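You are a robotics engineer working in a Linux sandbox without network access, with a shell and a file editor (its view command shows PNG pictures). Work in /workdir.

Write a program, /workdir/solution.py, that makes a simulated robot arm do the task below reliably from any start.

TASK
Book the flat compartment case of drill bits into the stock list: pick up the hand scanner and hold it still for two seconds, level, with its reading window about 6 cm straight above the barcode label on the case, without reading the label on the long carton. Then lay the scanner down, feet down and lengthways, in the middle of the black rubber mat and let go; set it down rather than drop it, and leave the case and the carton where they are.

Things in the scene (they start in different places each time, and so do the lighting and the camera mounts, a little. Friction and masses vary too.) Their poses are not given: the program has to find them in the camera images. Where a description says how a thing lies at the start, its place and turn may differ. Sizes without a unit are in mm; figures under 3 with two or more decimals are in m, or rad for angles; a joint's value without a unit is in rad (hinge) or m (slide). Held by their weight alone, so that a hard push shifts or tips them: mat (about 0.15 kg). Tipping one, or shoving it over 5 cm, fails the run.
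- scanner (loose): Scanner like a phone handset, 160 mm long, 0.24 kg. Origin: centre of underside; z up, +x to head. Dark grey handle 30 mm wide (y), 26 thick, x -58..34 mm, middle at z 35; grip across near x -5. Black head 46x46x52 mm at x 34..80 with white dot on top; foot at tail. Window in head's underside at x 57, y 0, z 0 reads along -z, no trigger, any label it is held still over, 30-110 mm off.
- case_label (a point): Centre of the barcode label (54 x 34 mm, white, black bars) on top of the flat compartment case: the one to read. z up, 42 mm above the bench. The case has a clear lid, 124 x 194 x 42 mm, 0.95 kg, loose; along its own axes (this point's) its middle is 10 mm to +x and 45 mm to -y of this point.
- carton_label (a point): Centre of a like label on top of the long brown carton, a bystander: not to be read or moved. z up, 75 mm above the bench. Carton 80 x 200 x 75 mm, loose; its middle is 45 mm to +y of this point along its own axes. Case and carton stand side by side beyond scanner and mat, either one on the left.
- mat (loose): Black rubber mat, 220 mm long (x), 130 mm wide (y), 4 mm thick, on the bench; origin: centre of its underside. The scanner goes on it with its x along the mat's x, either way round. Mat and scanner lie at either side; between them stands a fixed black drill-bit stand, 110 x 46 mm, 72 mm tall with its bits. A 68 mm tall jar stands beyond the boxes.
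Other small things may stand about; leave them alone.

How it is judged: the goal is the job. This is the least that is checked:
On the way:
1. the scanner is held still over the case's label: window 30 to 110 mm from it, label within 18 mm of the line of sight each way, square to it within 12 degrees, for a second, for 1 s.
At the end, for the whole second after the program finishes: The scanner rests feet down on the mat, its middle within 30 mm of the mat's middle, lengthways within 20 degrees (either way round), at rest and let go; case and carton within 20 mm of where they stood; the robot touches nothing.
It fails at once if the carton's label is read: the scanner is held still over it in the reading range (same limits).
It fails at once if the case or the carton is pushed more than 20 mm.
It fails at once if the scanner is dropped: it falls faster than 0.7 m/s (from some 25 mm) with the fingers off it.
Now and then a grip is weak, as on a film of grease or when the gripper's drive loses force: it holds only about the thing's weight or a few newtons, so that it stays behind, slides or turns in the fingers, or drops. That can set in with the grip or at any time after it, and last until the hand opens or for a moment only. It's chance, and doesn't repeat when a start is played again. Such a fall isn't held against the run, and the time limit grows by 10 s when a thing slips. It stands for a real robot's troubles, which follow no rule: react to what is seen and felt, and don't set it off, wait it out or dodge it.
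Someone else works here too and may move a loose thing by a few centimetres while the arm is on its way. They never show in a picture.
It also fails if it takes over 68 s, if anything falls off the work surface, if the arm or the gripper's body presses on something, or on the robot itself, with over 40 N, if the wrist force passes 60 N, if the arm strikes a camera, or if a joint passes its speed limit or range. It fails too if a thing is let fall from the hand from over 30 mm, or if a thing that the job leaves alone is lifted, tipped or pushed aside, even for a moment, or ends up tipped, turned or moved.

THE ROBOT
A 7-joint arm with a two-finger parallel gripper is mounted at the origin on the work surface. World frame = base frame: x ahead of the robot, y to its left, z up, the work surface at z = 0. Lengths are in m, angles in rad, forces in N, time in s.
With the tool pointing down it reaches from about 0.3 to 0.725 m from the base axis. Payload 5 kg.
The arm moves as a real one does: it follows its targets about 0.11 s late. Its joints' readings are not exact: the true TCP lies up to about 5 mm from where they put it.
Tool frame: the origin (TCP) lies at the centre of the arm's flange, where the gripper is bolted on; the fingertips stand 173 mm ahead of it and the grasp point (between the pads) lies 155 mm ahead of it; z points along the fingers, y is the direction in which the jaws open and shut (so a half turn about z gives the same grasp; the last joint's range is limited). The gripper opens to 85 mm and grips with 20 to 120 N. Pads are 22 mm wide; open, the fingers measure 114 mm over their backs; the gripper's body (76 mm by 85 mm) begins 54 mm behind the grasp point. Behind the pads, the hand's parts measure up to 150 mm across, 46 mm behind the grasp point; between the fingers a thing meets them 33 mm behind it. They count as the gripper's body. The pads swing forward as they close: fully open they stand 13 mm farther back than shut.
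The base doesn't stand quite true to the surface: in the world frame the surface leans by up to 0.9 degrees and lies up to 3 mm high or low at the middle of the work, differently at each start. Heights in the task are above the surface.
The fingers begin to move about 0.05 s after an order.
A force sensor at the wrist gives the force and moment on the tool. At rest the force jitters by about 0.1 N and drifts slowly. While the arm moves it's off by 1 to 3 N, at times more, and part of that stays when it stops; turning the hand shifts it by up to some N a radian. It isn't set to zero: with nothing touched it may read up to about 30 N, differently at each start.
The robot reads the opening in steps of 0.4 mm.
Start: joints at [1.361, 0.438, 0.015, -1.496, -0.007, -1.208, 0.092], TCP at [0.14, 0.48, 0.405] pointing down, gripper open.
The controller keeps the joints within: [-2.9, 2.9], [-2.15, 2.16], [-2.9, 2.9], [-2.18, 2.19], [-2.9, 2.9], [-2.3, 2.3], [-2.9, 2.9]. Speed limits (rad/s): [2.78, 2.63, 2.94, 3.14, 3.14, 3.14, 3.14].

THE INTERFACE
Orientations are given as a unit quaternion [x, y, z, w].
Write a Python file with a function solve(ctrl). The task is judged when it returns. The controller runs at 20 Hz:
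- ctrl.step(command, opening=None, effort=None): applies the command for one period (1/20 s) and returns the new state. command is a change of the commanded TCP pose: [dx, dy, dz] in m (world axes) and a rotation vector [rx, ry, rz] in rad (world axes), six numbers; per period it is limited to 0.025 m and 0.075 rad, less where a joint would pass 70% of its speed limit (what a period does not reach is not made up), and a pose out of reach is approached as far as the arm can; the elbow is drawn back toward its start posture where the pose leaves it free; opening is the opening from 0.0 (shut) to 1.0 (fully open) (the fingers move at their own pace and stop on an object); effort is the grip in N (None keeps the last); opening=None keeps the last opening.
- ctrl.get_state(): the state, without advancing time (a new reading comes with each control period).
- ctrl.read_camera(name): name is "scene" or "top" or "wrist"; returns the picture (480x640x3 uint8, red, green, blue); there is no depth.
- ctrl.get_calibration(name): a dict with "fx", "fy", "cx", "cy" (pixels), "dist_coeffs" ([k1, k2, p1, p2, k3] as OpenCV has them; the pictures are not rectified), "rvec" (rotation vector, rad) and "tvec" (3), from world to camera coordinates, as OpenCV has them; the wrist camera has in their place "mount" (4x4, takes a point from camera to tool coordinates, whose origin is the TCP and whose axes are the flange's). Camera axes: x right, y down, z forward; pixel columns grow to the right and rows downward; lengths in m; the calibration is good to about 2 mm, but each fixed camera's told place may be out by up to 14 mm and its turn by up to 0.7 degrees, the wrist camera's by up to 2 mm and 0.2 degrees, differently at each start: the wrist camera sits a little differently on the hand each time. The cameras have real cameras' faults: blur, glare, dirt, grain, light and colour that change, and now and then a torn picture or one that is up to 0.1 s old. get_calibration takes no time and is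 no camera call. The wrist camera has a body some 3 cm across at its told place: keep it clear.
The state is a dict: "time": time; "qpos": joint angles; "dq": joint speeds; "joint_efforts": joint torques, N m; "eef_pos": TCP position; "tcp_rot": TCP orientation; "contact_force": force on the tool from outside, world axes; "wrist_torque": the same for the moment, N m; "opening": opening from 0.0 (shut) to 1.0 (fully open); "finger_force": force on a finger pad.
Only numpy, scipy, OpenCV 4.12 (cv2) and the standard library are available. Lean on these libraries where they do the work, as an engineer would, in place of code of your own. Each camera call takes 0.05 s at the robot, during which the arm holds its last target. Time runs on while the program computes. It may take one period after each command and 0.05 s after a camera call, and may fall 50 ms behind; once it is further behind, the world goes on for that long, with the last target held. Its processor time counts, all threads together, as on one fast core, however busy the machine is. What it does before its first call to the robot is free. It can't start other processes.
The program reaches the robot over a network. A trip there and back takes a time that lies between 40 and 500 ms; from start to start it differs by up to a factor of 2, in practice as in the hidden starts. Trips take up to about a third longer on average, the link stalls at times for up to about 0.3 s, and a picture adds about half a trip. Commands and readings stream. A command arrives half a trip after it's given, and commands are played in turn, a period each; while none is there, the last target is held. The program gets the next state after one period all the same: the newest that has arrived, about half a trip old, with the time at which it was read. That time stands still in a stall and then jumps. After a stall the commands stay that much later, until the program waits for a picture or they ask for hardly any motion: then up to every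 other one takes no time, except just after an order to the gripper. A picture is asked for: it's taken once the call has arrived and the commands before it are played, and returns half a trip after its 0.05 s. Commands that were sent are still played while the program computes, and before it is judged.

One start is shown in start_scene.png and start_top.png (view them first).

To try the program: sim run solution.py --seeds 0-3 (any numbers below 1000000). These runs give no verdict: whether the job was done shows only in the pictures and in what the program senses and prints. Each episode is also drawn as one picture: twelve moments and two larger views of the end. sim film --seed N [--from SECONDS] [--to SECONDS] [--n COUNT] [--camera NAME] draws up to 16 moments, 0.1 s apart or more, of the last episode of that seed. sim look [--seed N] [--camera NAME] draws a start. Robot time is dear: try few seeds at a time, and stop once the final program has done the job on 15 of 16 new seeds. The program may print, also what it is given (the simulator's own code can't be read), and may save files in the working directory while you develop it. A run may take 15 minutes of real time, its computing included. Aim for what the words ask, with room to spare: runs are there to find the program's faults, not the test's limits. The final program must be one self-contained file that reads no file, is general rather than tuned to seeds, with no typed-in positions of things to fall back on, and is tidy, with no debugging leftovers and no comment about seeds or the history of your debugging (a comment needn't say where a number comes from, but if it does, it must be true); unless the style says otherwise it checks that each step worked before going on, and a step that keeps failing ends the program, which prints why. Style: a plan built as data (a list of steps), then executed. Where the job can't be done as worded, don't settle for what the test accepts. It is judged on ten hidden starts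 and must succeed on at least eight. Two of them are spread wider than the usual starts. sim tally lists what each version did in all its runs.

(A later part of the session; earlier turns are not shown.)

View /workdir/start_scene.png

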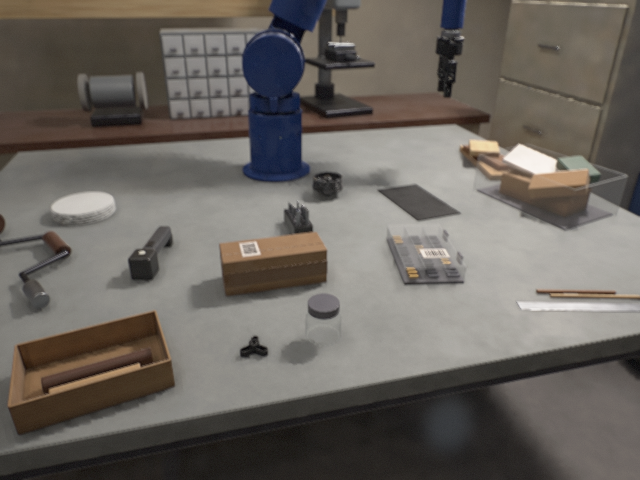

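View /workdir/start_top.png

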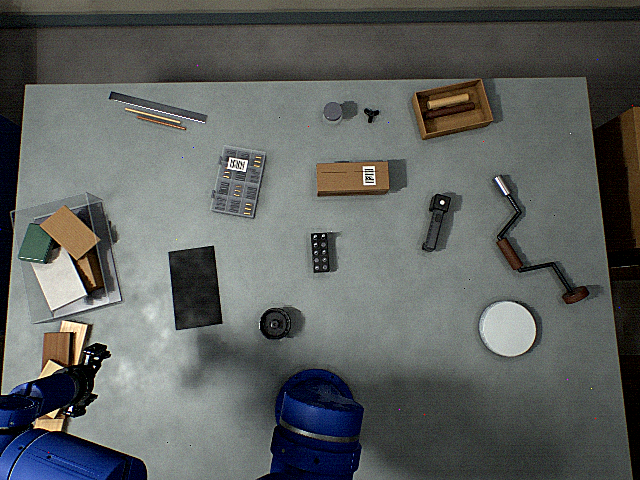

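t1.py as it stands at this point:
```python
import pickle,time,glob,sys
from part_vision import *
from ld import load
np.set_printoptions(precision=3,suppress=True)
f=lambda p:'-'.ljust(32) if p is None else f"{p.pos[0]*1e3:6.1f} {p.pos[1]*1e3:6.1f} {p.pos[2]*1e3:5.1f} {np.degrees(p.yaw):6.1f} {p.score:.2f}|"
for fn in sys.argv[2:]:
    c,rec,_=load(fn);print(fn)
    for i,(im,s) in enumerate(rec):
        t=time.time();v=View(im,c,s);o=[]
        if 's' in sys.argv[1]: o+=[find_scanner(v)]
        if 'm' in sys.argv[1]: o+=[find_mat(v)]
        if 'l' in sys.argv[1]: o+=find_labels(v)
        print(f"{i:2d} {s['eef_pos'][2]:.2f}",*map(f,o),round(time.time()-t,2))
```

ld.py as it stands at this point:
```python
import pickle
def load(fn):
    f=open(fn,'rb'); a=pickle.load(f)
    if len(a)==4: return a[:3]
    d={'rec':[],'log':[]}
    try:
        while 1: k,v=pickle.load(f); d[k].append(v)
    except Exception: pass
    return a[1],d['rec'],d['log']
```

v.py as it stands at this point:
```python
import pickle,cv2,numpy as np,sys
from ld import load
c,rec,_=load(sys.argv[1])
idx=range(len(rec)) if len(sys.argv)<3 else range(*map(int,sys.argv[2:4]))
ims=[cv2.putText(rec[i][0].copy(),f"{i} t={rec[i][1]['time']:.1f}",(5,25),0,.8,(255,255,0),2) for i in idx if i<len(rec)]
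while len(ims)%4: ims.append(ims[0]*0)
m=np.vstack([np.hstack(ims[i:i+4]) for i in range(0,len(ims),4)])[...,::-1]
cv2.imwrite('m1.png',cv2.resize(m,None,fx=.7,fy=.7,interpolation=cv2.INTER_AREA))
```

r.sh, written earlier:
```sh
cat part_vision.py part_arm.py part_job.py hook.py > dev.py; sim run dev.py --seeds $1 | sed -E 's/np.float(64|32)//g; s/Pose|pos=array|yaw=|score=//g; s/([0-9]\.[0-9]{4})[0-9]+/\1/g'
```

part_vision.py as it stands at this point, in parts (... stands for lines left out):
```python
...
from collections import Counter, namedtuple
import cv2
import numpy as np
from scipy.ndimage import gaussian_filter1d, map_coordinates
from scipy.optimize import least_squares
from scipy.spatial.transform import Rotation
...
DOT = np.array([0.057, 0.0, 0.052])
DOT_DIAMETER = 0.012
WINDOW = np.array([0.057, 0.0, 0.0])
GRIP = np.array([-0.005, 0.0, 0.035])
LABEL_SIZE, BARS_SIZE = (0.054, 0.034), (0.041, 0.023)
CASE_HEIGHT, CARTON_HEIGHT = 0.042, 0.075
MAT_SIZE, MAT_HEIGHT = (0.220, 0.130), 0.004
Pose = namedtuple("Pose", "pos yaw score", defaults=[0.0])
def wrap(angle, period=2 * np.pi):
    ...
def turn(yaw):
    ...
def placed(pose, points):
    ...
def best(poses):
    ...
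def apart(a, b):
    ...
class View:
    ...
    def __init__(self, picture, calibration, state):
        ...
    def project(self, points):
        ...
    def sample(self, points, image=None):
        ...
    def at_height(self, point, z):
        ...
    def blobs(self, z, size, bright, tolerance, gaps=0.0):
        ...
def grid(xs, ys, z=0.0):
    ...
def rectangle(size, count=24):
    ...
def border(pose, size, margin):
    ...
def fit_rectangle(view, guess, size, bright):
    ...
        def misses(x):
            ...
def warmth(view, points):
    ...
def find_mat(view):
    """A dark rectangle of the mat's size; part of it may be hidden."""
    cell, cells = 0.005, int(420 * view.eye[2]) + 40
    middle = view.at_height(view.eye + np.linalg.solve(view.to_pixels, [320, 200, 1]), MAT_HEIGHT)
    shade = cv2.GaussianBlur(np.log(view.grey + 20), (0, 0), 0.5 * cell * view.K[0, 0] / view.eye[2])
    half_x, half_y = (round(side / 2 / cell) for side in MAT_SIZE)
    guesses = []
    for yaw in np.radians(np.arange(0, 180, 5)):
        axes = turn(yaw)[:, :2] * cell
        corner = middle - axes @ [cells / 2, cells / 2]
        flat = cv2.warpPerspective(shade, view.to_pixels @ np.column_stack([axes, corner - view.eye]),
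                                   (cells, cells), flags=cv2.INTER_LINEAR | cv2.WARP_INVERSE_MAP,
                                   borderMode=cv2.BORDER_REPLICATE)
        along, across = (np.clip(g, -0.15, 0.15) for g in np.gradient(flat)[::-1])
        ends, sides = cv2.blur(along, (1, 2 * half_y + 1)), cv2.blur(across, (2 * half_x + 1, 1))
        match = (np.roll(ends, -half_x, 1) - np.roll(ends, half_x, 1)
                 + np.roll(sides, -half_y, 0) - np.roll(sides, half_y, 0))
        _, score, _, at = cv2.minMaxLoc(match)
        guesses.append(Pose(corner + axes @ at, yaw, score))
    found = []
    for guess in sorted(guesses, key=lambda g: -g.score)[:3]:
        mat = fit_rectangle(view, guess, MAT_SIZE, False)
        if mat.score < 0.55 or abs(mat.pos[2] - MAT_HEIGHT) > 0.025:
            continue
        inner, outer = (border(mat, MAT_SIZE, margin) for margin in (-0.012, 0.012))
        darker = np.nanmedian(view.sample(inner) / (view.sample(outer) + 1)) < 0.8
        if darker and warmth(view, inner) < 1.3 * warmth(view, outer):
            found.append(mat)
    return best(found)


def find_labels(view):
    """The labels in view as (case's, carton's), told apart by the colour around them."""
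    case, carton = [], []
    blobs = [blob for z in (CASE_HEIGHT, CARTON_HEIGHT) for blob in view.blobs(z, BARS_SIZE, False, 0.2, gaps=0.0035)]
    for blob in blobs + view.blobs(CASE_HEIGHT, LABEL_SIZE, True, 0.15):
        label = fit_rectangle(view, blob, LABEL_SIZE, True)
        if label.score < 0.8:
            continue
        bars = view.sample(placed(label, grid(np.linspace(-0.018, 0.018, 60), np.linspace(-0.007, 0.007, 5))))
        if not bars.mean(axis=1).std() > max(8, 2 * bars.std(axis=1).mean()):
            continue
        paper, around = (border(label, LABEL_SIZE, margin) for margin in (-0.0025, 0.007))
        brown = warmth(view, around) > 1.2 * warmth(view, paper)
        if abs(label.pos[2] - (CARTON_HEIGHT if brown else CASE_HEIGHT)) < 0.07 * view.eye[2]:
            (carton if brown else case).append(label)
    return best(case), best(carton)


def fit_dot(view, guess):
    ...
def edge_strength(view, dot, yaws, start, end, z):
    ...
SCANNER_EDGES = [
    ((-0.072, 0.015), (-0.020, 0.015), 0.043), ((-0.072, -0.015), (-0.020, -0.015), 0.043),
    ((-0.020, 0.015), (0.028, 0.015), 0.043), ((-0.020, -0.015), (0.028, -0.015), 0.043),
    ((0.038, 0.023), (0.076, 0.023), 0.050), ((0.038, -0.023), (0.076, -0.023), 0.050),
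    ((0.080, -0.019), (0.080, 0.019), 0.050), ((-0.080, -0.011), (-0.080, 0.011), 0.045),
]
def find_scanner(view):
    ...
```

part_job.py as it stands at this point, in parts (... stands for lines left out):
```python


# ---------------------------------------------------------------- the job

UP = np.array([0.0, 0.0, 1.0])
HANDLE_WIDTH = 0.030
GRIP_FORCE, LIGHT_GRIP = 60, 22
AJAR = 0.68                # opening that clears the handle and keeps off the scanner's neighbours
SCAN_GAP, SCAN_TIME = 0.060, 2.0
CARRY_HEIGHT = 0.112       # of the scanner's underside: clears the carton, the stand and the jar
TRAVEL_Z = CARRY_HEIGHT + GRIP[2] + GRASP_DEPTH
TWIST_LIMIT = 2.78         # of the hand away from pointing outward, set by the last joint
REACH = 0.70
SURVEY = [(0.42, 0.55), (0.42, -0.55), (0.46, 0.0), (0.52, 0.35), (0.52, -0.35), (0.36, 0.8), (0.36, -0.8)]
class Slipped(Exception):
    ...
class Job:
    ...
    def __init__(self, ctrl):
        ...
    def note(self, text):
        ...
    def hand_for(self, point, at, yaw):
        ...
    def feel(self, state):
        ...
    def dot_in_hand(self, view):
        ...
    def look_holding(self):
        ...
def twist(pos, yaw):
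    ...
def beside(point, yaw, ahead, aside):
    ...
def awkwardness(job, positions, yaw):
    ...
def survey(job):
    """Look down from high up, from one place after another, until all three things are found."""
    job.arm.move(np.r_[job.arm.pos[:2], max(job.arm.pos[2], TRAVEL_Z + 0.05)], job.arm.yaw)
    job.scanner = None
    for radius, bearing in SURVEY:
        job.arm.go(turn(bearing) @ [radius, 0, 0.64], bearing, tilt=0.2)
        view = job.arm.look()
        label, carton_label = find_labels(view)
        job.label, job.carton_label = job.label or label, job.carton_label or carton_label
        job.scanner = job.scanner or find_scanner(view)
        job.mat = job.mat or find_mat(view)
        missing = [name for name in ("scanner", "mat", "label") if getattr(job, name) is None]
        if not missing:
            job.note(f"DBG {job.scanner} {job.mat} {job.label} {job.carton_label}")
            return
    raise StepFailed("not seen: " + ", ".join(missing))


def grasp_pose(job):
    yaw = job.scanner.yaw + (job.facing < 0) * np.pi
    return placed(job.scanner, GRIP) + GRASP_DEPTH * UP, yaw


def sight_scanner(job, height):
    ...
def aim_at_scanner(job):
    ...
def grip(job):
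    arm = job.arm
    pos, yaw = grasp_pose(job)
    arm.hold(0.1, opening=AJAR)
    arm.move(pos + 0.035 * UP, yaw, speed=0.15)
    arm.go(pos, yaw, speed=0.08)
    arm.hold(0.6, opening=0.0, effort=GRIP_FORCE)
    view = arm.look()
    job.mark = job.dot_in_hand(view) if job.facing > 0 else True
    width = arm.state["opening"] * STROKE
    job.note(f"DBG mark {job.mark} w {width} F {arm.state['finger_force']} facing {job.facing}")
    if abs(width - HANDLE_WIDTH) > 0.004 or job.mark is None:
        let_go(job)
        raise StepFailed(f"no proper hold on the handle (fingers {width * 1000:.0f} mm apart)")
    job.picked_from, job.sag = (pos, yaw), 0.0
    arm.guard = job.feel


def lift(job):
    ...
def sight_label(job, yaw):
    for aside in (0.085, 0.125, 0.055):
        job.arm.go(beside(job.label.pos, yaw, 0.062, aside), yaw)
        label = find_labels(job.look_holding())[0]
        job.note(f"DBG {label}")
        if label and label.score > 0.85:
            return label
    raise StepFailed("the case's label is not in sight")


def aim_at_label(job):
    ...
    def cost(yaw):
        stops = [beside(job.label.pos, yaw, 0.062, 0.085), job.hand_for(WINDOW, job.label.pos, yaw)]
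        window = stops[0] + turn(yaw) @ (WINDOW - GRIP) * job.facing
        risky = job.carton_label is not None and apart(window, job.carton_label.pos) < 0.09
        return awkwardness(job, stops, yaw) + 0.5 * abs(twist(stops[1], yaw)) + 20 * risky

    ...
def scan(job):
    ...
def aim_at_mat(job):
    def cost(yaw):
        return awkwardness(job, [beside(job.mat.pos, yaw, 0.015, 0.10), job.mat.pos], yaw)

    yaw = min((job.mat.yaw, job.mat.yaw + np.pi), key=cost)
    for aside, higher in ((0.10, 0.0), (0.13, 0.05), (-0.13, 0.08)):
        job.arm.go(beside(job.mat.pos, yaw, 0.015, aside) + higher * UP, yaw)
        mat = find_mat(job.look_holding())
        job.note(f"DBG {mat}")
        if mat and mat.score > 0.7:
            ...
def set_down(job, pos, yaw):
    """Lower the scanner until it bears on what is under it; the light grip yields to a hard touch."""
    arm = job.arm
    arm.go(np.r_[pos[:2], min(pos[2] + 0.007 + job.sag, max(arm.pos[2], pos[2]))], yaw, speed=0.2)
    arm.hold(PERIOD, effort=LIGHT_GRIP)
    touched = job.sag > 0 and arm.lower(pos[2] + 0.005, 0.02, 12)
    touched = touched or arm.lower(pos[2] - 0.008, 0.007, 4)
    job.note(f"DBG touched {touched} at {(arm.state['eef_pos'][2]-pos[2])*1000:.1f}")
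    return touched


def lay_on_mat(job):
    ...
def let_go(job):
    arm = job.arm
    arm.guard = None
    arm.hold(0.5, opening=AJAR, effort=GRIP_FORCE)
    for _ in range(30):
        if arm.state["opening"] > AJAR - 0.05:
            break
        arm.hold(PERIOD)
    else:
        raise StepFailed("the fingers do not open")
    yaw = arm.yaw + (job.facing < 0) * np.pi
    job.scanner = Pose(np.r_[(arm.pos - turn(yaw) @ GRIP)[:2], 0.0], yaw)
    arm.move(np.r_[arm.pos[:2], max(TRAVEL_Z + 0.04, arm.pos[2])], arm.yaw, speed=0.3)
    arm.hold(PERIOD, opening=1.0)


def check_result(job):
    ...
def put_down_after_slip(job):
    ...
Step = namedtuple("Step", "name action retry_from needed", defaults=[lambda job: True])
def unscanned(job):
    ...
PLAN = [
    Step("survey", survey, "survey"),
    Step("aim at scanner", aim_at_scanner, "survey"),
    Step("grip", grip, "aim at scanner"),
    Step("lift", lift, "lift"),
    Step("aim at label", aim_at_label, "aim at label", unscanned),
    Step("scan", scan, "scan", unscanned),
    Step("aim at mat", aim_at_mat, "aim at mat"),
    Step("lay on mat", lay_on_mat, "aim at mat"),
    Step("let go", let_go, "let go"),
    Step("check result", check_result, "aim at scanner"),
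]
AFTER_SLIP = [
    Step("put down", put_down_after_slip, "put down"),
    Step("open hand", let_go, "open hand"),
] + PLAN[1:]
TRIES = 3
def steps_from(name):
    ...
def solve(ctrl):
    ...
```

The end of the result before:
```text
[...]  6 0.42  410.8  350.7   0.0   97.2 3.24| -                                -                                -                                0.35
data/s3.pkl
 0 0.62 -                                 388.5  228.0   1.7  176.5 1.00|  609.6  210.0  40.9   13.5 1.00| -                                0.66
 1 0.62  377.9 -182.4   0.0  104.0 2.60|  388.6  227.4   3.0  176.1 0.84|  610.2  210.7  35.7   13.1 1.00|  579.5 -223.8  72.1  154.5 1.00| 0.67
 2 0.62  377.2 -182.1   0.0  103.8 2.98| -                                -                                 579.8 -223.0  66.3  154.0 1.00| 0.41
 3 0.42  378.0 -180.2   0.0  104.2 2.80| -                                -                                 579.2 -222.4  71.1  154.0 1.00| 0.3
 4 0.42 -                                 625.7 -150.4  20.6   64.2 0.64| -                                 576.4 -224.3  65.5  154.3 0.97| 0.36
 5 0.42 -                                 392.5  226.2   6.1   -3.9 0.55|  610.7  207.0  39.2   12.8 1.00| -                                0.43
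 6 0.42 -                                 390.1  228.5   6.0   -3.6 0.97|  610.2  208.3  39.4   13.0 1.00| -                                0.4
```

```bash
cd /workdir; sed 's/^        if not bars.mean(axis=1).std/        print("  L",label.pos.round(3),round(label.score,2),(bars.mean(axis=1).std()\/np.median(view.sample(border(label,LABEL_SIZE,-.0025)))).round(2),(np.diff(bars.mean(axis=1)>bars.mean())).sum(),(bars.std(axis=1).mean()\/bars.mean(axis=1).std()).round(2));\n&/; s/^        if darker and/        print("  M",mat.pos.round(3),round(mat.score,2),np.nanmedian(view.sample(inner) \/ (view.sample(outer) + 1)).round(2))\n&/' part_vision.py > pv2.py; sed 's/part_vision/pv2/' t1.py > t2.py; python3 t2.py ml data/*.pkl | grep -E "^  [LM]" | sed 's/\[ */[/' | awk '{k=$1 substr($2,1,5) substr($3,1,4) $(NF-2) $NF; if(!(k in s)){s[k]=1;print}}' | sort | column -c 200
```

```text
bash: column: command not found
```

```bash
cd /workdir; python3 t2.py ml data/*.pkl | grep -E "^  [LM]" | tr -d '[]' > o.txt; grep L o.txt | awk '{print $6,$7,$8,$2,$3}' | sort -n | uniq | awk 'NR<14||NR%15==0'; grep M o.txt | awk '{print $6,$5,$2,$3,$4}' | sort -rn | uniq | head -8
```

```text
nan 10 0.07 0.581 -0.127
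nan 10 0.07 0.581 -0.128
0.03 8 0.69 0.622 0.137
0.03 8 0.71 0.622 0.137
0.03 9 0.5 0.601 0.133
0.05 10 0.35 0.549 -0.191
0.05 6 0.67 0.529 -0.283
0.05 8 0.56 0.531 -0.243
0.05 8 0.57 0.531 -0.244
0.05 8 1.26 0.66 0.139
0.05 8 1.29 0.66 0.14
0.05 9 0.76 0.647 -0.226
0.07 2 0.52 0.547 -0.182
0.07 6 0.55 0.638 0.21
0.1 9 0.2 0.652 -0.109
0.12 10 0.21 0.61 0.21
0.16 10 0.19 0.638 0.157
0.19 17 0.1 0.61 -0.192
0.24 19 0.1 0.649 -0.105
0.69 0.59 0.595 -0.199 -0.002
0.68 0.64 0.626 -0.15 0.021
0.52 0.97 0.409 0.295 0.003
0.52 0.95 0.41 0.292 0.008
0.52 0.95 0.409 0.295 0.003
0.51 1.0 0.315 -0.364 0.006
0.51 0.98 0.315 -0.364 0.006
0.5 0.86 0.317 -0.362 0.007
```

```bash
cd /workdir; grep L o.txt | awk '{print $6,$7,$8,$2,$3,$4,$5}' | sort -n | uniq | awk '$1>=0.08 && $1<0.2'| tr '\n' '|'; echo; grep "0.668" o.txt; grep "0.65.* 0.20" o.txt
```

```text
0.08 14 0.21 0.545 -0.228 0.047 0.9|0.08 2 0.16 0.568 -0.148 0.129 0.86|0.08 5 0.32 0.608 0.224 0.08 0.8|0.08 8 0.47 0.588 -0.112 0.135 0.81|0.09 6 0.22 0.649 0.105 0.062 0.94|0.1 10 0.11 0.61 0.21 0.04 1.0|0.1 10 0.11 0.61 0.21 0.041 1.0|0.1 10 0.12 0.61 0.21 0.041 1.0|0.1 10 0.18 0.579 -0.125 0.038 1.0|0.1 10 0.18 0.579 -0.125 0.039 1.0|0.1 10 0.19 0.579 -0.125 0.039 1.0|0.1 6 0.42 0.529 -0.215 0.135 0.9|0.1 6 0.43 0.529 -0.214 0.136 0.91|0.1 8 0.4 0.613 -0.196 0.064 0.98|0.1 9 0.2 0.651 -0.108 0.035 1.0|0.1 9 0.2 0.652 -0.109 0.034 0.99|0.1 9 0.21 0.65 -0.108 0.035 1.0|0.1 9 0.27 0.598 -0.08 0.034 1.0|0.11 10 0.11 0.58 -0.126 0.037 1.0|0.11 10 0.11 0.58 -0.126 0.038 1.0|0.11 10 0.12 0.651 0.203 0.057 1.0|0.11 10 0.14 0.611 -0.192 0.034 1.0|0.11 11 0.12 0.651 0.203 0.058 1.0|0.11 19 0.09 0.599 -0.073 0.041 1.0|0.11 6 0.31 0.668 -0.055 0.038 0.83|0.11 9 0.15 0.611 -0.193 0.035 1.0|0.11 9 0.22 0.578 -0.263 0.033 1.0|0.12 10 0.15 0.579 -0.264 0.042 1.0|0.12 10 0.15 0.58 -0.264 0.042 1.0|0.12 10 0.15 0.58 -0.264 0.043 1.0|0.12 10 0.17 0.612 -0.192 0.041 1.0|0.12 10 0.17 0.613 -0.192 0.04 1.0|0.12 10 0.21 0.61 0.21 0.037 1.0|0.12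 10 0.21 0.61 0.211 0.036 1.0|0.12 7 0.29 0.668 -0.056 0.038 0.82|0.12 9 0.23 0.65 -0.102 0.034 1.0|0.12 9 0.24 0.65 -0.102 0.034 1.0|0.12 9 0.24 0.65 -0.102 0.035 1.0|0.12 9 0.29 0.595 -0.073 0.035 1.0|0.12 9 0.29 0.595 -0.073 0.036 1.0|0.14 10 0.15 0.592 -0.205 0.082 1.0|0.14 9 0.08 0.644 0.141 0.071 1.0|0.14 9 0.1 0.58 -0.224 0.072 1.0|0.14 9 0.15 0.58 -0.223 0.066 1.0|0.14 9 0.28 0.651 -0.101 0.031 1.0|0.14 9 0.28 0.651 -0.101 0.032 1.0|0.15 10 0.2 0.639 0.157 0.065 1.0|0.15 9 0.14 0.616 0.146 0.068 1.0|0.15 9 0.15 0.618 0.146 0.068 1.0|0.16 10 0.13 0.708 0.187 0.066 1.0|0.16 10 0.19 0.638 0.157 0.064 1.0|0.16 12 0.11 0.706 0.19 0.069 1.0|0.16 17 0.13 0.611 0.207 0.039 1.0|0.16 19 0.13 0.611 0.207 0.039 1.0|0.17 18 0.16 0.58 -0.127 0.043 1.0|0.17 19 0.16 0.579 -0.127 0.04 1.0|0.17 9 0.16 0.653 0.093 0.067 1.0|0.18 10 0.14 0.653 0.096 0.073 1.0|0.18 15 0.13 0.579 -0.126 0.04 1.0|0.18 16 0.12 0.577 -0.128 0.045 1.0|0.18 17 0.12 0.578 -0.264 0.037 1.0|0.18 19 0.08 0.61 0.208 0.039 1.0|0.18 19 0.08 0.61 0.208 0.04 1.0|0.19 13 0.13 0.579 -0.131 0.037 1.0|0.19 14 0.12 0.585 -0.116 0.057 0.98|0.19 15 0.13 0.579 -0.131 0.037 1.0|0.19 17 0.1 0.61 -0.192 0.039 1.0|0.19 19 0.08 0.599 -0.072 0.039 1.0|0.19 19 0.08 0.599 -0.072 0.04 1.0|0.19 19 0.1 0.61 -0.192 0.038 1.0|0.19 19 0.1 0.61 -0.192 0.039 1.0|0.19 19 0.11 0.598 -0.073 0.039 1.0|
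  L  0.668 -0.055  0.038 0.83 0.11 6 0.31
  L  0.668 -0.056  0.038 0.82 0.12 7 0.29
  L 0.651 0.203 0.058 1.0 0.11 11 0.12
  L 0.651 0.203 0.057 1.0 0.11 10 0.12
  L 0.651 0.203 0.057 1.0 0.11 10 0.12
```

```bash
cd /workdir; python3 - <<'E'
s=open('part_vision.py').read()
a=s.index("        bars = view.sample("); b=s.index("        brown = ")
s=s[:a]+'''        bars = view.sample(placed(label, grid(np.linspace(-0.018, 0.018, 60), np.linspace(-0.007, 0.007, 5))))
        code = bars.mean(axis=1)
        if np.diff(code > code.mean()).sum() < 8 or not code.std() > max(8, 2.5 * bars.std(axis=1).mean()):
            continue
        paper, around = (border(label, LABEL_SIZE, margin) for margin in (-0.0025, 0.007))
        if not np.nanmedian(view.sample(paper)) > 1.06 * np.nanmedian(view.sample(around)):
            continue
'''+s[b:]
s=s.replace("if mat.score < 0.55 or","if mat.score < 0.68 or")
open('part_vision.py','w').write(s)

s=open('part_job.py').read()
a=s.index("    job.scanner = None\n"); b=s.index("def grasp_pose")
s=s[:a]+'''    seen = {"scanner": [], "mat": [job.mat], "label": [job.label], "carton_label": [job.carton_label]}
    for count, (radius, bearing) in enumerate(SURVEY, 1):
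        job.arm.go(turn(bearing) @ [radius, 0, 0.64], bearing, tilt=0.2)
        view = job.arm.look()
        for name, pose in zip(seen, (find_scanner(view), find_mat(view), *find_labels(view))):
            seen[name].append(pose)
            setattr(job, name, best(filter(None, seen[name])))
        missing = [name for name in ("scanner", "mat", "label") if getattr(job, name) is None]
        if count >= 2 and not missing:
            job.note(f"DBG {job.scanner} {job.mat} {job.label} {job.carton_label}")
            return
    raise StepFailed("not seen: " + ", ".join(missing))


'''+s[b:]
s=s.replace("GRIP_FORCE, LIGHT_GRIP = 60, 22","GRIP_FORCE = 35")
s=s.replace("    arm.hold(PERIOD, effort=LIGHT_GRIP)\n","").replace(", effort=GRIP_FORCE)\n    for _ in range(30)",")\n    for _ in range(30)")
s=s.replace("pos[2] + 0.007 + job.sag","pos[2] + 0.017 + job.sag").replace("arm.lower(pos[2] + 0.005, 0.02, 12)","arm.lower(pos[2] + 0.012, 0.02, 12)")
s=s.replace("; the light grip yields to a hard touch","")
s=s.replace("if label and label.score > 0.85:","if label and apart(label.pos, job.label.pos) < 0.08:").replace("if mat and mat.score > 0.7:","if mat:")
s=s.replace("for aside in (0.085, 0.125, 0.055):","for aside in (0.085, 0.125, -0.125):")
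s=s.replace("+ 0.5 * abs(twist(stops[1], yaw))","+ 1.05 * abs(twist(stops[1], yaw))")
open('part_job.py','w').write(s)
E
python3 t1.py l data/*.pkl | grep -vE "^.{8}(- +){2}[0-9]" | wc -l;  python3 t1.py l data/r219321547.pkl; bash r.sh 0-5
```

```text
51
data/r219321547.pkl
 0 0.64  650.0 -108.2  34.6   41.1 1.00|  637.6  156.9  64.1  167.3 1.00| 0.29
 1 0.64  651.0 -101.3  31.9   40.5 1.00| -                                0.32
 2 0.30 -                                -                                0.09
 3 0.24 -                                -                                0.11
 4 0.19 -                                -                                0.1
 5 0.21 -                                -                                0.13
 6 0.30  649.3 -104.3  36.8   41.1 0.97| -                                0.16
 7 0.30  648.9 -105.1  37.5   41.2 0.98| -                                0.2
 8 0.30 -                                -                                0.2
 9 0.30  649.0 -104.8  37.1   41.0 0.98| -                                0.16
10 0.30  648.9 -104.6  38.1   40.9 0.97| -                                0.19
11 0.30 -                                -                                0.19
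12 0.30  649.3 -105.9  37.4   40.9 0.97| -                                0.2
13 0.30  648.9 -104.7  38.1   40.7 0.97| -                                0.2
14 0.30  649.2 -104.7  38.0   40.9 0.99| -                                0.19
seed 0: ran (57.78 s, 2.33 s of it while the program computed)
  peaks (forces smoothed over 0.04 s; joint_speed as a share of its limit): {'wrist_N': 20.16, 'joint_speed': 0.37}
  printed:
    data/r219714900.pkl
      6.4 s  DBG (([ 0.3796, -0.3555,  0.    ]), (3.7350), (3.6222)) (([0.5084, 0.3911, 0.0061]), (0.1146), (0.9791)) (([0.651 , 0.2035, 0.0579]), (0.0636), (1.0)) (([ 0.592 , -0.2048,  0.0823]), (3.1161), (1.0))
      6.4 s  survey: done
      9.4 s  DBG (([ 0.3804, -0.3546,  0.0063]), (3.7350), (3.5915))
     10.7 s  DBG (([ 0.3803, -0.3544,  0.0041]), (3.7350), (3.6208))
     10.7 s  aim at scanner: done
     12.9 s  DBG mark [0.0622 0.0019 0.135 ] w 0.0294 F 35.5146 facing 1
     12.9 s  grip: done
     13.7 s  DBG shift 0.2 [ 0.0464  0.0283 -0.229 ] F 36
     14.5 s  lift: done
     17.9 s  DBG shift 3.7 [ 0.6226  0.3432 -3.6517] F 36
     17.9 s  DBG (([0.6574, 0.2025, 0.0444]), (0.0609), (0.8854))
     17.9 s  aim at label: done
     21.8 s  DBG shift 2.3 [ 0.3588  0.1146 -2.2945] F 36
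     23.3 s  DBG shift 3.6 [ 0.6047  0.332  -3.5745] F 35
     23.3 s  DBG (([0.6574, 0.2035, 0.0436]), (0.0650), (0.9583))
     23.3 s  scan: done
     25.2 s  DBG shift inf None F 36
     25.4 s  DBG shift inf None F 36
     25.5 s  DBG shift inf None F 36
     25.5 s  aim at mat: the scanner has shifted in the fingers
     33.3 s  DBG touched True at 6.7
     33.3 s  put down: done
     34.8 s  open hand: done
     35.8 s  DBG (([0.5096, 0.389 , 0.0207]), (0.1178), (2.9905))
     36.7 s  DBG (([0.5097, 0.3883, 0.0193]), (0.1221), (3.2700))
     36.7 s  aim at scanner: done
     38.8 s  DBG mark [0.0626 0.0023 0.1372] w 0.0290 F 36.0367 facing 1
     38.8 s  grip: done
     39.6 s  DBG shift 0.1 [0.0263 0.0654 0.0502] F 35
     40.3 s  lift: done
     41.4 s  DBG shift inf None F 35
     41.5 s  DBG shift inf None F 35
     41.7 s  DBG shift inf None F 35
     41.7 s  aim at mat: the scanner has shifted in the fingers
     48.0 s  DBG touched True at 12.5
     48.0 s  put down: done
     49.5 s  open hand: done
     50.4 s  DBG (([0.5091, 0.3893, 0.0204]), (0.1178), (2.9936))
     51.4 s  DBG (([0.5091, 0.3887, 0.0192]), (0.1221), (3.2476))
     51.4 s  aim at scanner: done
     53.6 s  DBG mark [0.0627 0.0023 0.137 ] w 0.0290 F 36.2579 facing 1
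     53.6 s  grip: done
     54.4 s  DBG shift 0.1 [0.0229 0.0451 0.0363] F 35
     55.1 s  lift: done
     56.2 s  DBG shift inf None F 35
     56.3 s  DBG shift inf None F 35
     56.5 s  DBG shift inf None F 35
     56.5 s  aim at mat: the scanner has shifted in the fingers
     56.5 s  giving up: 'aim at mat' failed 3 times
seed 1: ran (32.22 s, 2.05 s of it while the program computed)
  peaks (forces smoothed over 0.04 s; joint_speed as a share of its limit): {'wrist_N': 10.29, 'joint_speed': 0.29}
  printed:
    data/r219714752.pkl
      5.8 s  DBG (([0.4955, 0.2365, 0.    ]), (1.2130), (3.0994)) (([ 0.4973, -0.3136,  0.0001]), (3.0988), (1.0)) (([ 0.6497, -0.108 ,  0.0344]), (0.7187), (1.0)) (([0.6373, 0.157 , 0.0638]), (2.9201), (1.0))
      5.8 s  survey: done
      9.5 s  DBG (([ 0.4973,  0.2373, -0.0019]), (1.2130), (3.3643))
     10.5 s  DBG (([ 0.4973,  0.2366, -0.0011]), (1.2130), (3.5181))
     10.5 s  aim at scanner: done
     12.7 s  DBG mark [ 0.064  -0.0008  0.1365] w 0.0294 F 35.0320 facing 1
     12.7 s  grip: done
     13.6 s  DBG shift 2.4 [0.3962 0.059  2.3971] F 35
     14.4 s  lift: done
     16.5 s  DBG shift 2.5 [0.36   0.0498 2.4716] F 35
     16.5 s  DBG (([ 0.648 , -0.1042,  0.036 ]), (0.7178), (0.9687))
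     16.5 s  aim at label: done
     20.5 s  DBG shift 2.6 [0.3313 0.0163 2.605 ] F 35
     21.8 s  DBG shift 2.5 [0.3604 0.0378 2.4674] F 35
     21.8 s  DBG (([ 0.6491, -0.1051,  0.0374]), (0.7144), (0.9479))
     21.8 s  scan: done
     23.6 s  DBG shift 2.3 [0.3634 0.1799 2.2941] F 35
     23.6 s  DBG (([ 0.4974, -0.3151,  0.0032]), (3.0978), (0.9479))
     23.6 s  aim at mat: done
     28.4 s  DBG touched True at 2.9
     28.4 s  lay on mat: done
     29.9 s  let go: done
     30.8 s  the scanner lies 1 mm and 0 degrees off the middle of the mat
     30.8 s  check result: done
seed 2: ran (34.35 s, 1.81 s of it while the program computed)
  peaks (forces smoothed over 0.04 s; joint_speed as a share of its limit): {'wrist_N': 54.68, 'joint_speed': 0.45}; upsets: ['scanner was moved 19 mm at 9.1 s']
  printed:
    data/r219715110.pkl
      6.2 s  DBG (([ 0.4632, -0.2377,  0.    ]), (2.1685), (3.0718)) (([0.408 , 0.2906, 0.0012]), (2.9176), (0.9791)) (([ 0.5981, -0.0798,  0.0337]), (0.8016), (1.0)) (([0.6437, 0.1413, 0.0714]), (0.1145), (1.0))
      6.2 s  survey: done
     10.3 s  DBG (([ 0.4834, -0.2449, -0.0001]), (2.1685), (3.0220))
     11.6 s  DBG (([ 0.4842, -0.2448, -0.001 ]), (2.1729), (3.1395))
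     11.6 s  aim at scanner: done
     13.8 s  DBG mark [0.0603 0.0014 0.1361] w 0.0294 F 34.6743 facing 1
     13.8 s  grip: done
     14.6 s  DBG shift 0.1 [ 0.0161  0.015  -0.0749] F 35
     15.4 s  lift: done
     17.7 s  DBG shift 0.4 [-0.0504 -0.1645  0.347 ] F 35
     17.7 s  DBG (([ 0.5973, -0.0746,  0.0394]), (0.8042), (1.0))
     17.7 s  aim at label: done
     21.5 s  DBG shift 1.4 [ 0.2942  0.0974 -1.3866] F 35
     22.8 s  DBG shift 0.5 [-0.0755 -0.1906  0.4839] F 35
     22.8 s  DBG (([ 0.5974, -0.0741,  0.0394]), (0.8042), (1.0))
     22.8 s  scan: done
     25.8 s  DBG shift 1.3 [ 0.1294  0.2049 -1.2866] F 35
     25.8 s  DBG (([0.4092, 0.2949, 0.003 ]), (2.9178), (0.9479))
     25.8 s  aim at mat: done
     30.2 s  DBG touched True at 5.0
     30.2 s  lay on mat: done
     31.9 s  let go: done
     32.9 s  the scanner lies 2 mm and 0 degrees off the middle of the mat
     32.9 s  check result: done
seed 3: ran (33.89 s, 2.32 s of it while the program computed)
  peaks (forces smoothed over 0.04 s; joint_speed as a share of its limit): {'wrist_N': 33.0, 'joint_speed': 0.39}; upsets: ['scanner was moved 25 mm at 8.5 s']
  printed:
    data/r219714831.pkl
      6.1 s  DBG (([0.473 , 0.1698, 0.    ]), (3.8397), (3.4065)) (([ 0.416 , -0.1994, -0.0024]), (2.9723), (0.9895)) (([0.6974, 0.0489, 0.0382]), (2.7356), (1.0)) (([ 0.6639, -0.2035,  0.0691]), (0.1739), (1.0))
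      6.1 s  survey: done
      9.6 s  DBG (([ 0.4641,  0.193 , -0.001 ]), (3.8353), (3.4384))
     10.9 s  DBG (([ 0.4638,  0.1932, -0.0005]), (3.8397), (3.4944))
     10.9 s  aim at scanner: done
     13.2 s  DBG mark True w 0.0294 F 34.7183 facing -1
     13.2 s  grip: done
     14.8 s  lift: done
     17.5 s  DBG (([0.6991, 0.0529, 0.0408]), (2.7361), (0.9895))
     17.5 s  aim at label: done
     22.9 s  DBG (([0.6992, 0.0526, 0.0403]), (2.7374), (1.0))
     22.9 s  scan: done
     25.7 s  DBG (([ 0.4161, -0.2016, -0.0031]), (2.9682), (0.9687))
     25.7 s  aim at mat: done
     30.1 s  DBG touched True at 3.9
     30.1 s  lay on mat: done
     31.7 s  let go: done
     32.4 s  the scanner lies 3 mm and 0 degrees off the middle of the mat
     32.4 s  check result: done
seed 4: ran (32.89 s, 1.05 s of it while the program computed)
  peaks (forces smoothed over 0.04 s; joint_speed as a share of its limit): {'wrist_N': 6.67, 'joint_speed': 0.43}
  printed:
    data/r219800992.pkl
      5.8 s  DBG (([ 0.3592, -0.2411,  0.    ]), (3.4164), (3.4535)) (([ 0.5097,  0.2541, -0.0008]), (2.9810), (1.0)) (([ 0.608 , -0.2053,  0.0353]), (1.0710), (1.0)) None
      5.8 s  survey: done
      9.1 s  DBG (([ 0.3599, -0.2396,  0.0051]), (3.4208), (3.7072))
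     10.2 s  DBG (([ 0.36  , -0.2398,  0.0058]), (3.4164), (3.5302))
     10.2 s  aim at scanner: done
     12.4 s  DBG mark [0.0623 0.0009 0.1358] w 0.0294 F 34.8408 facing 1
     12.4 s  grip: done
     13.3 s  DBG shift 0.0 [-0.002  -0.0026  0.0026] F 35
     14.1 s  lift: done
     17.3 s  DBG shift 2.0 [-0.625  -0.3053  1.8675] F 35
     17.3 s  DBG (([ 0.6077, -0.2066,  0.042 ]), (1.0698), (1.0))
     17.3 s  aim at label: done
     21.3 s  DBG shift 2.1 [-0.6501 -0.3422  2.0051] F 35
     22.4 s  DBG shift 2.0 [-0.6242 -0.3048  1.8833] F 35
     22.4 s  DBG (([ 0.6084, -0.2073,  0.0423]), (1.0680), (1.0))
     22.4 s  scan: done
     25.0 s  DBG shift 0.7 [-0.3237 -0.0443  0.5889] F 35
     25.0 s  DBG (([0.5104, 0.2549, 0.0023]), (2.9845), (0.9583))
     25.0 s  aim at mat: done
     29.1 s  DBG touched True at 4.8
     29.1 s  lay on mat: done
     30.7 s  let go: done
     31.4 s  the scanner lies 2 mm and 1 degrees off the middle of the mat
     31.4 s  check result: done
seed 5: ran (48.48 s, 1.2 s of it while the program computed)
  peaks (forces smoothed over 0.04 s; joint_speed as a share of its limit): {'wrist_N': 21.37, 'joint_speed': 0.41}
  printed:
    data/r219805240.pkl
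      5.9 s  DBG (([0.4225, 0.1156, 0.    ]), (2.5874), (2.7777)) (([ 0.4895, -0.2652, -0.0048]), (2.9104), (1.0)) (([0.6955, 0.145 , 0.0366]), (1.9009), (1.0)) (([ 0.7059, -0.2144,  0.0623]), (0.1956), (1.0))
      5.9 s  survey: done
      9.8 s  DBG (([ 0.4194,  0.1187, -0.0006]), (2.5874), (3.3704))
     10.8 s  DBG (([0.4186, 0.1184, 0.0003]), (2.5918), (3.2134))
     10.8 s  aim at scanner: done
     13.0 s  DBG mark [0.0609 0.0014 0.1368] w 0.0294 F 35.8498 facing 1
     13.0 s  grip: done
     13.8 s  DBG shift 3.7 [0.7898 0.0185 3.6186] F 35
     14.6 s  lift: done
     16.7 s  DBG shift 4.1 [ 0.6816 -0.2192  4.0854] F 35
     16.9 s  DBG shift 4.1 [ 0.6927 -0.2178  4.0607] F 35
     17.0 s  DBG shift 4.1 [ 0.6906 -0.2173  4.0515] F 35
     17.0 s  aim at label: the scanner has shifted in the fingers
     22.4 s  DBG touched True at 4.9
     22.4 s  put down: done
     24.0 s  open hand: done
     24.9 s  DBG (([ 0.4207,  0.1183, -0.0004]), (2.5961), (3.2923))
     26.0 s  DBG (([0.4212, 0.1188, 0.0001]), (2.5961), (3.2904))
     26.0 s  aim at scanner: done
     28.2 s  DBG mark [0.0605 0.0012 0.1351] w 0.0294 F 34.1752 facing 1
     28.2 s  grip: done
     29.0 s  DBG shift 0.1 [ 0.0472  0.0467 -0.004 ] F 35
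     29.8 s  lift: done
     31.8 s  DBG shift 0.3 [-0.0325 -0.1651  0.3027] F 35
     31.8 s  DBG (([0.6934, 0.1481, 0.0391]), (1.9009), (1.0))
     31.8 s  aim at label: done
     35.5 s  DBG shift 0.5 [-0.069  -0.189   0.4407] F 35
     36.9 s  DBG shift 0.4 [-0.0554 -0.1798  0.3945] F 35
     36.9 s  DBG (([0.6935, 0.1485, 0.0383]), (1.9015), (1.0))
     36.9 s  scan: done
     40.0 s  DBG shift 2.5 [ 0.3259  0.2435 -2.5114] F 35
     40.0 s  DBG (([ 0.49  , -0.2645, -0.0042]), (2.9167), (0.7395))
     40.0 s  aim at mat: done
     44.7 s  DBG touched True at 2.3
     44.7 s  lay on mat: done
     46.3 s  let go: done
     47.0 s  the scanner lies 2 mm and 0 degrees off the middle of the mat
     47.0 s  check result: done
seed 0 drawn, picture: /workdir/pics/film_17_0.png
seed 1 drawn, picture: /workdir/pics/film_17_1.png
seed 2 drawn, picture: /workdir/pics/film_17_2.png
seed 3 drawn, picture: /workdir/pics/film_17_3.png
seed 4 drawn, picture: /workdir/pics/film_17_4.png
seed 5 drawn, picture: /workdir/pics/film_17_5.png
6 run
```

```bash
cd /workdir; cat > fl.py <<'E'
from ld import load
import sys,numpy as np
np.set_printoptions(suppress=True)
c,r,log=load(sys.argv[1]); P=np.array(log[0][2]['eef_pos'])
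for cm,k,s in log:
    P=P+cm[:3]
    if float(sys.argv[2])<s['time']<float(sys.argv[3]): print(round(s['time'],2),round(P[2]*1e3,1),round(s['eef_pos'][2]*1e3,1),s['contact_force'].round(1),s['wrist_torque'].round(2),round(s['finger_force']),round(s['opening'],2),k or '')
E
python3 fl.py data/r219715110.pkl 28.2 30.7; echo;  python3 fl.py data/r219805240.pkl 12 13.8; python3 v.py data/r219714900.pkl 4 12
```

View /workdir/m1.png

```text
28.21 207.0 208.4 [-0.5 -1.3 -9.7] [-0.12  0.02 -0.  ] 35 0.35 
28.26 206.6 208.8 [-0.2 -1.2 -9.7] [-0.1   0.01 -0.  ] 35 0.35 
28.31 206.3 209.3 [-0.9 -1.2 -9.7] [-0.1 -0.   0. ] 35 0.35 
28.36 205.9 209.6 [-0.5 -1.  -9.3] [-0.1  -0.01 -0.  ] 35 0.35 
28.36 205.6 209.6 [-0.5 -1.  -9.3] [-0.1  -0.01 -0.  ] 35 0.35 
28.46 205.2 208.9 [ 0.2 -0.9 -9.6] [-0.1  -0.01 -0.01] 35 0.35 
28.5 204.9 208.2 [-0.2 -0.9 -9.7] [-0.12  0.02  0.  ] 35 0.35 
28.55 204.5 207.5 [-0.4 -0.9 -9.4] [-0.08  0.    0.01] 35 0.35 
28.6 204.2 206.9 [-0.3 -1.1 -9.9] [-0.1   0.01  0.01] 35 0.35 
28.66 203.8 206.3 [ 0.1 -1.5 -9.8] [-0.1  0.   0. ] 35 0.35 
28.71 203.5 206.0 [ 0.2 -1.6 -9.6] [-0.09  0.01  0.  ] 35 0.35 
28.76 203.1 205.7 [-0.2 -0.8 -9.7] [-0.1  -0.01  0.01] 35 0.35 
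28.8 202.8 205.5 [-0.1 -1.3 -9.4] [-0.1  -0.01 -0.  ] 35 0.35 
28.86 202.4 205.1 [-0.1 -1.  -9.5] [-0.11  0.    0.01] 35 0.35 
28.9 202.1 204.9 [-0.6 -1.  -9.4] [-0.09  0.   -0.01] 35 0.35 
28.96 201.7 204.5 [-0.5 -1.1 -9.3] [-0.09 -0.    0.  ] 35 0.35 
29.01 201.4 204.2 [-0.1 -1.  -9.5] [-0.1  0.  -0. ] 35 0.35 
29.05 201.0 203.8 [-0.1 -1.4 -9.4] [-0.11 -0.    0.01] 35 0.35 
29.11 200.7 203.4 [-0.2 -1.3 -9.7] [-0.1   0.01 -0.  ] 35 0.35 
29.16 200.3 203.1 [-0.1 -1.1 -9.6] [-0.1   0.    0.01] 35 0.35 
29.2 200.0 202.8 [-0.6 -1.5 -9.1] [-0.1  0.   0. ] 35 0.35 
29.25 199.6 202.4 [-0.5 -1.4 -9.5] [-0.1   0.01  0.  ] 35 0.35 
29.31 199.3 202.0 [-0.5 -1.1 -9.8] [-0.11 -0.01 -0.  ] 35 0.35 
29.35 198.9 201.7 [-0.6 -1.1 -9.4] [-0.1  0.   0. ] 35 0.35 
29.41 198.6 201.3 [-0.6 -1.2 -9.6] [-0.11 -0.01  0.01] 35 0.35 
29.46 198.2 201.0 [-0.5 -1.1 -9.4] [-0.1   0.    0.02] 35 0.35 
29.51 197.9 200.6 [-0.6 -1.  -9.3] [-0.09 -0.02  0.01] 35 0.35 
29.55 197.5 200.3 [-0.2 -1.  -9.4] [-0.09 -0.01  0.  ] 35 0.35 
29.61 197.2 199.9 [-0.7 -1.2 -9.5] [-0.1  0.  -0. ] 35 0.35 
29.66 196.8 199.6 [-0.8 -1.1 -9.4] [-0.09 -0.01 -0.01] 35 0.35 
29.71 196.5 199.2 [-1.  -1.  -9.3] [-0.11 -0.   -0.  ] 35 0.35 
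29.76 196.1 198.9 [-1.1 -0.9 -9.7] [-0.1  -0.01  0.01] 35 0.35 
29.8 195.8 198.6 [-0.8 -1.2 -9.6] [-0.1  -0.01 -0.  ] 35 0.35 
29.86 195.4 198.2 [-0.9 -1.4 -9.9] [-0.1 -0.   0. ] 35 0.35 
29.91 195.1 197.8 [ -0.9  -1.2 -10. ] [-0.11 -0.   -0.01] 35 0.35 
29.96 194.7 197.5 [-1.1 -1.8 -9.7] [-0.09 -0.01 -0.01] 35 0.35 
30.01 194.4 197.1 [-0.8 -1.2 -9.6] [-0.1   0.    0.01] 35 0.35 
30.06 194.0 196.8 [-0.7 -1.2 -9.7] [-0.1   0.    0.01] 35 0.35 
30.11 193.7 196.4 [-0.7 -1.4 -9.6] [-0.12 -0.01 -0.01] 35 0.35 
30.16 193.3 196.1 [-4.1 -0.3 -3.7] [0.03 0.28 0.03] 36 0.35 
30.21 196.1 196.0 [-9.9 -2.4 19.9] [-0.29  1.3   0.  ] 39 0.35 
30.26 196.1 196.0 [-12.5  -4.1  22.2] [-0.64  1.81  0.03] 39 0.35 {'opening': 0.68}
30.31 196.1 196.0 [-12.6  -3.   27. ] [-0.27  1.8   0.04] 40 0.35 
30.36 196.1 195.9 [-15.5  -3.9  35.8] [-0.52  2.28  0.03] 41 0.35 
30.4 196.1 195.9 [-18.2  -5.   45. ] [-0.67  2.84  0.05] 42 0.35 
30.46 196.1 195.9 [-19.3  -6.2  39. ] [-1.01  2.96  0.05] 41 0.35 
30.51 196.1 195.8 [-2.1 -2.3 -8. ] [-0.2   0.13  0.01] 0 0.39 
30.56 196.1 196.0 [-0.2 -1.2 -7.5] [-0.11  0.03  0.01] 0 0.47 
30.61 196.1 196.1 [-0.6 -0.9 -7.5] [-0.11  0.03 -0.01] 0 0.56 
30.63 196.1 196.1 [-1.2 -1.1 -7.5] [-0.1   0.03  0.01] 0 0.6 
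30.63 196.1 196.1 [-1.2 -1.1 -7.5] [-0.1   0.03  0.01] 0 0.6 
30.63 196.1 196.1 [-1.2 -1.1 -7.5] [-0.1   0.03  0.01] 0 0.6 
30.63 196.1 196.1 [-1.2 -1.1 -7.5] [-0.1   0.03  0.01] 0 0.6 
30.63 196.1 196.1 [-1.2 -1.1 -7.5] [-0.1   0.03  0.01] 0 0.6 

12.03 188.3 189.2 [ 0.6 -7.6 -0.7] [-0.4  -0.04  0.01] 0 0.68 
12.08 188.3 187.6 [ 0.7 -6.7 -2.1] [-0.39 -0.04  0.01] 0 0.68 
12.14 188.3 187.2 [ 0.4 -7.3 -1.2] [-0.41 -0.03  0.02] 0 0.68 
12.19 188.3 187.3 [ 0.8 -7.4 -1.1] [-0.4  -0.03  0.  ] 0 0.68 
12.24 188.3 187.3 [ 0.7 -7.4 -0.9] [-0.4  -0.04  0.01] 0 0.68 
12.29 188.3 187.4 [ 0.4 -7.2 -1.1] [-0.41 -0.03 -0.01] 0 0.68 {'opening': 0.0, 'effort': 35}
12.34 188.3 187.5 [ 0.5 -7.3 -1.2] [-0.41 -0.02 -0.01] 0 0.68 
12.39 188.3 187.6 [ 0.8 -7.6 -1.3] [-0.39 -0.04  0.01] 0 0.67 
12.44 188.3 187.7 [ 0.4 -7.3 -1.5] [-0.41 -0.01  0.01] 0 0.59 
12.49 188.3 188.1 [ 0.3 -7.1 -1. ] [-0.39 -0.02  0.01] 0 0.5 
12.54 188.3 188.5 [ 0.7 -7.7 -1.7] [-0.4  -0.   -0.03] 0 0.41 
12.59 188.3 188.9 [ 4.3 -6.8 -2.4] [-0.32 -0.43 -0.02] 35 0.35 
12.64 188.3 189.2 [ 0.9 -7.3 -3.6] [-0.39 -0.1  -0.01] 35 0.35 
12.69 188.3 189.4 [ 0.2 -7.4 -3.8] [-0.44 -0.04 -0.01] 35 0.35 
12.74 188.3 189.6 [ 0.4 -7.  -3.8] [-0.42 -0.04 -0.01] 35 0.35 
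12.79 188.3 189.7 [ 0.1 -7.5 -3.7] [-0.43 -0.02 -0.01] 35 0.35 
12.84 188.3 189.6 [ 0.1 -7.2 -3.8] [-0.43 -0.03 -0.02] 35 0.35 
13.07 189.3 188.9 [-2.7 -6.8  7.6] [-0.25  0.66  0.01] 37 0.35 
13.12 193.0 188.9 [-0.9 -7.2  1.9] [-0.35  0.34 -0.01] 36 0.35 
13.16 198.5 188.9 [-0.3 -7.9  2. ] [-0.49  0.26 -0.01] 36 0.35 
13.21 202.2 188.9 [ 1.6 -7.  -1.9] [-0.33 -0.13 -0.01] 35 0.35 
13.27 203.3 189.3 [-0.5 -6.7 -6. ] [-0.41 -0.06 -0.01] 35 0.35 
13.32 203.3 191.2 [ 0.2 -6.7 -5.5] [-0.42 -0.02  0.02] 35 0.35 
13.37 203.3 194.9 [-0.3 -6.6 -3.9] [-0.36  0.1   0.01] 35 0.35 
13.42 203.3 199.0 [ 0.2 -7.6 -3.1] [-0.39 -0.04 -0.01] 35 0.35 
13.47 203.3 202.3 [ 0.5 -7.1 -2.5] [-0.4  -0.09 -0.01] 35 0.35 
13.52 203.3 204.1 [ 0.6 -7.4 -3. ] [-0.38 -0.07 -0.  ] 35 0.35 
13.56 203.3 204.6 [ 0.5 -7.2 -3.1] [-0.39 -0.07 -0.01] 35 0.35 
13.62 203.3 204.6 [ 0.3 -6.9 -4.3] [-0.42 -0.05  0.  ] 35 0.35 
13.67 203.3 204.7 [ 0.3 -7.3 -4.2] [-0.41 -0.04 -0.01] 35 0.35
```

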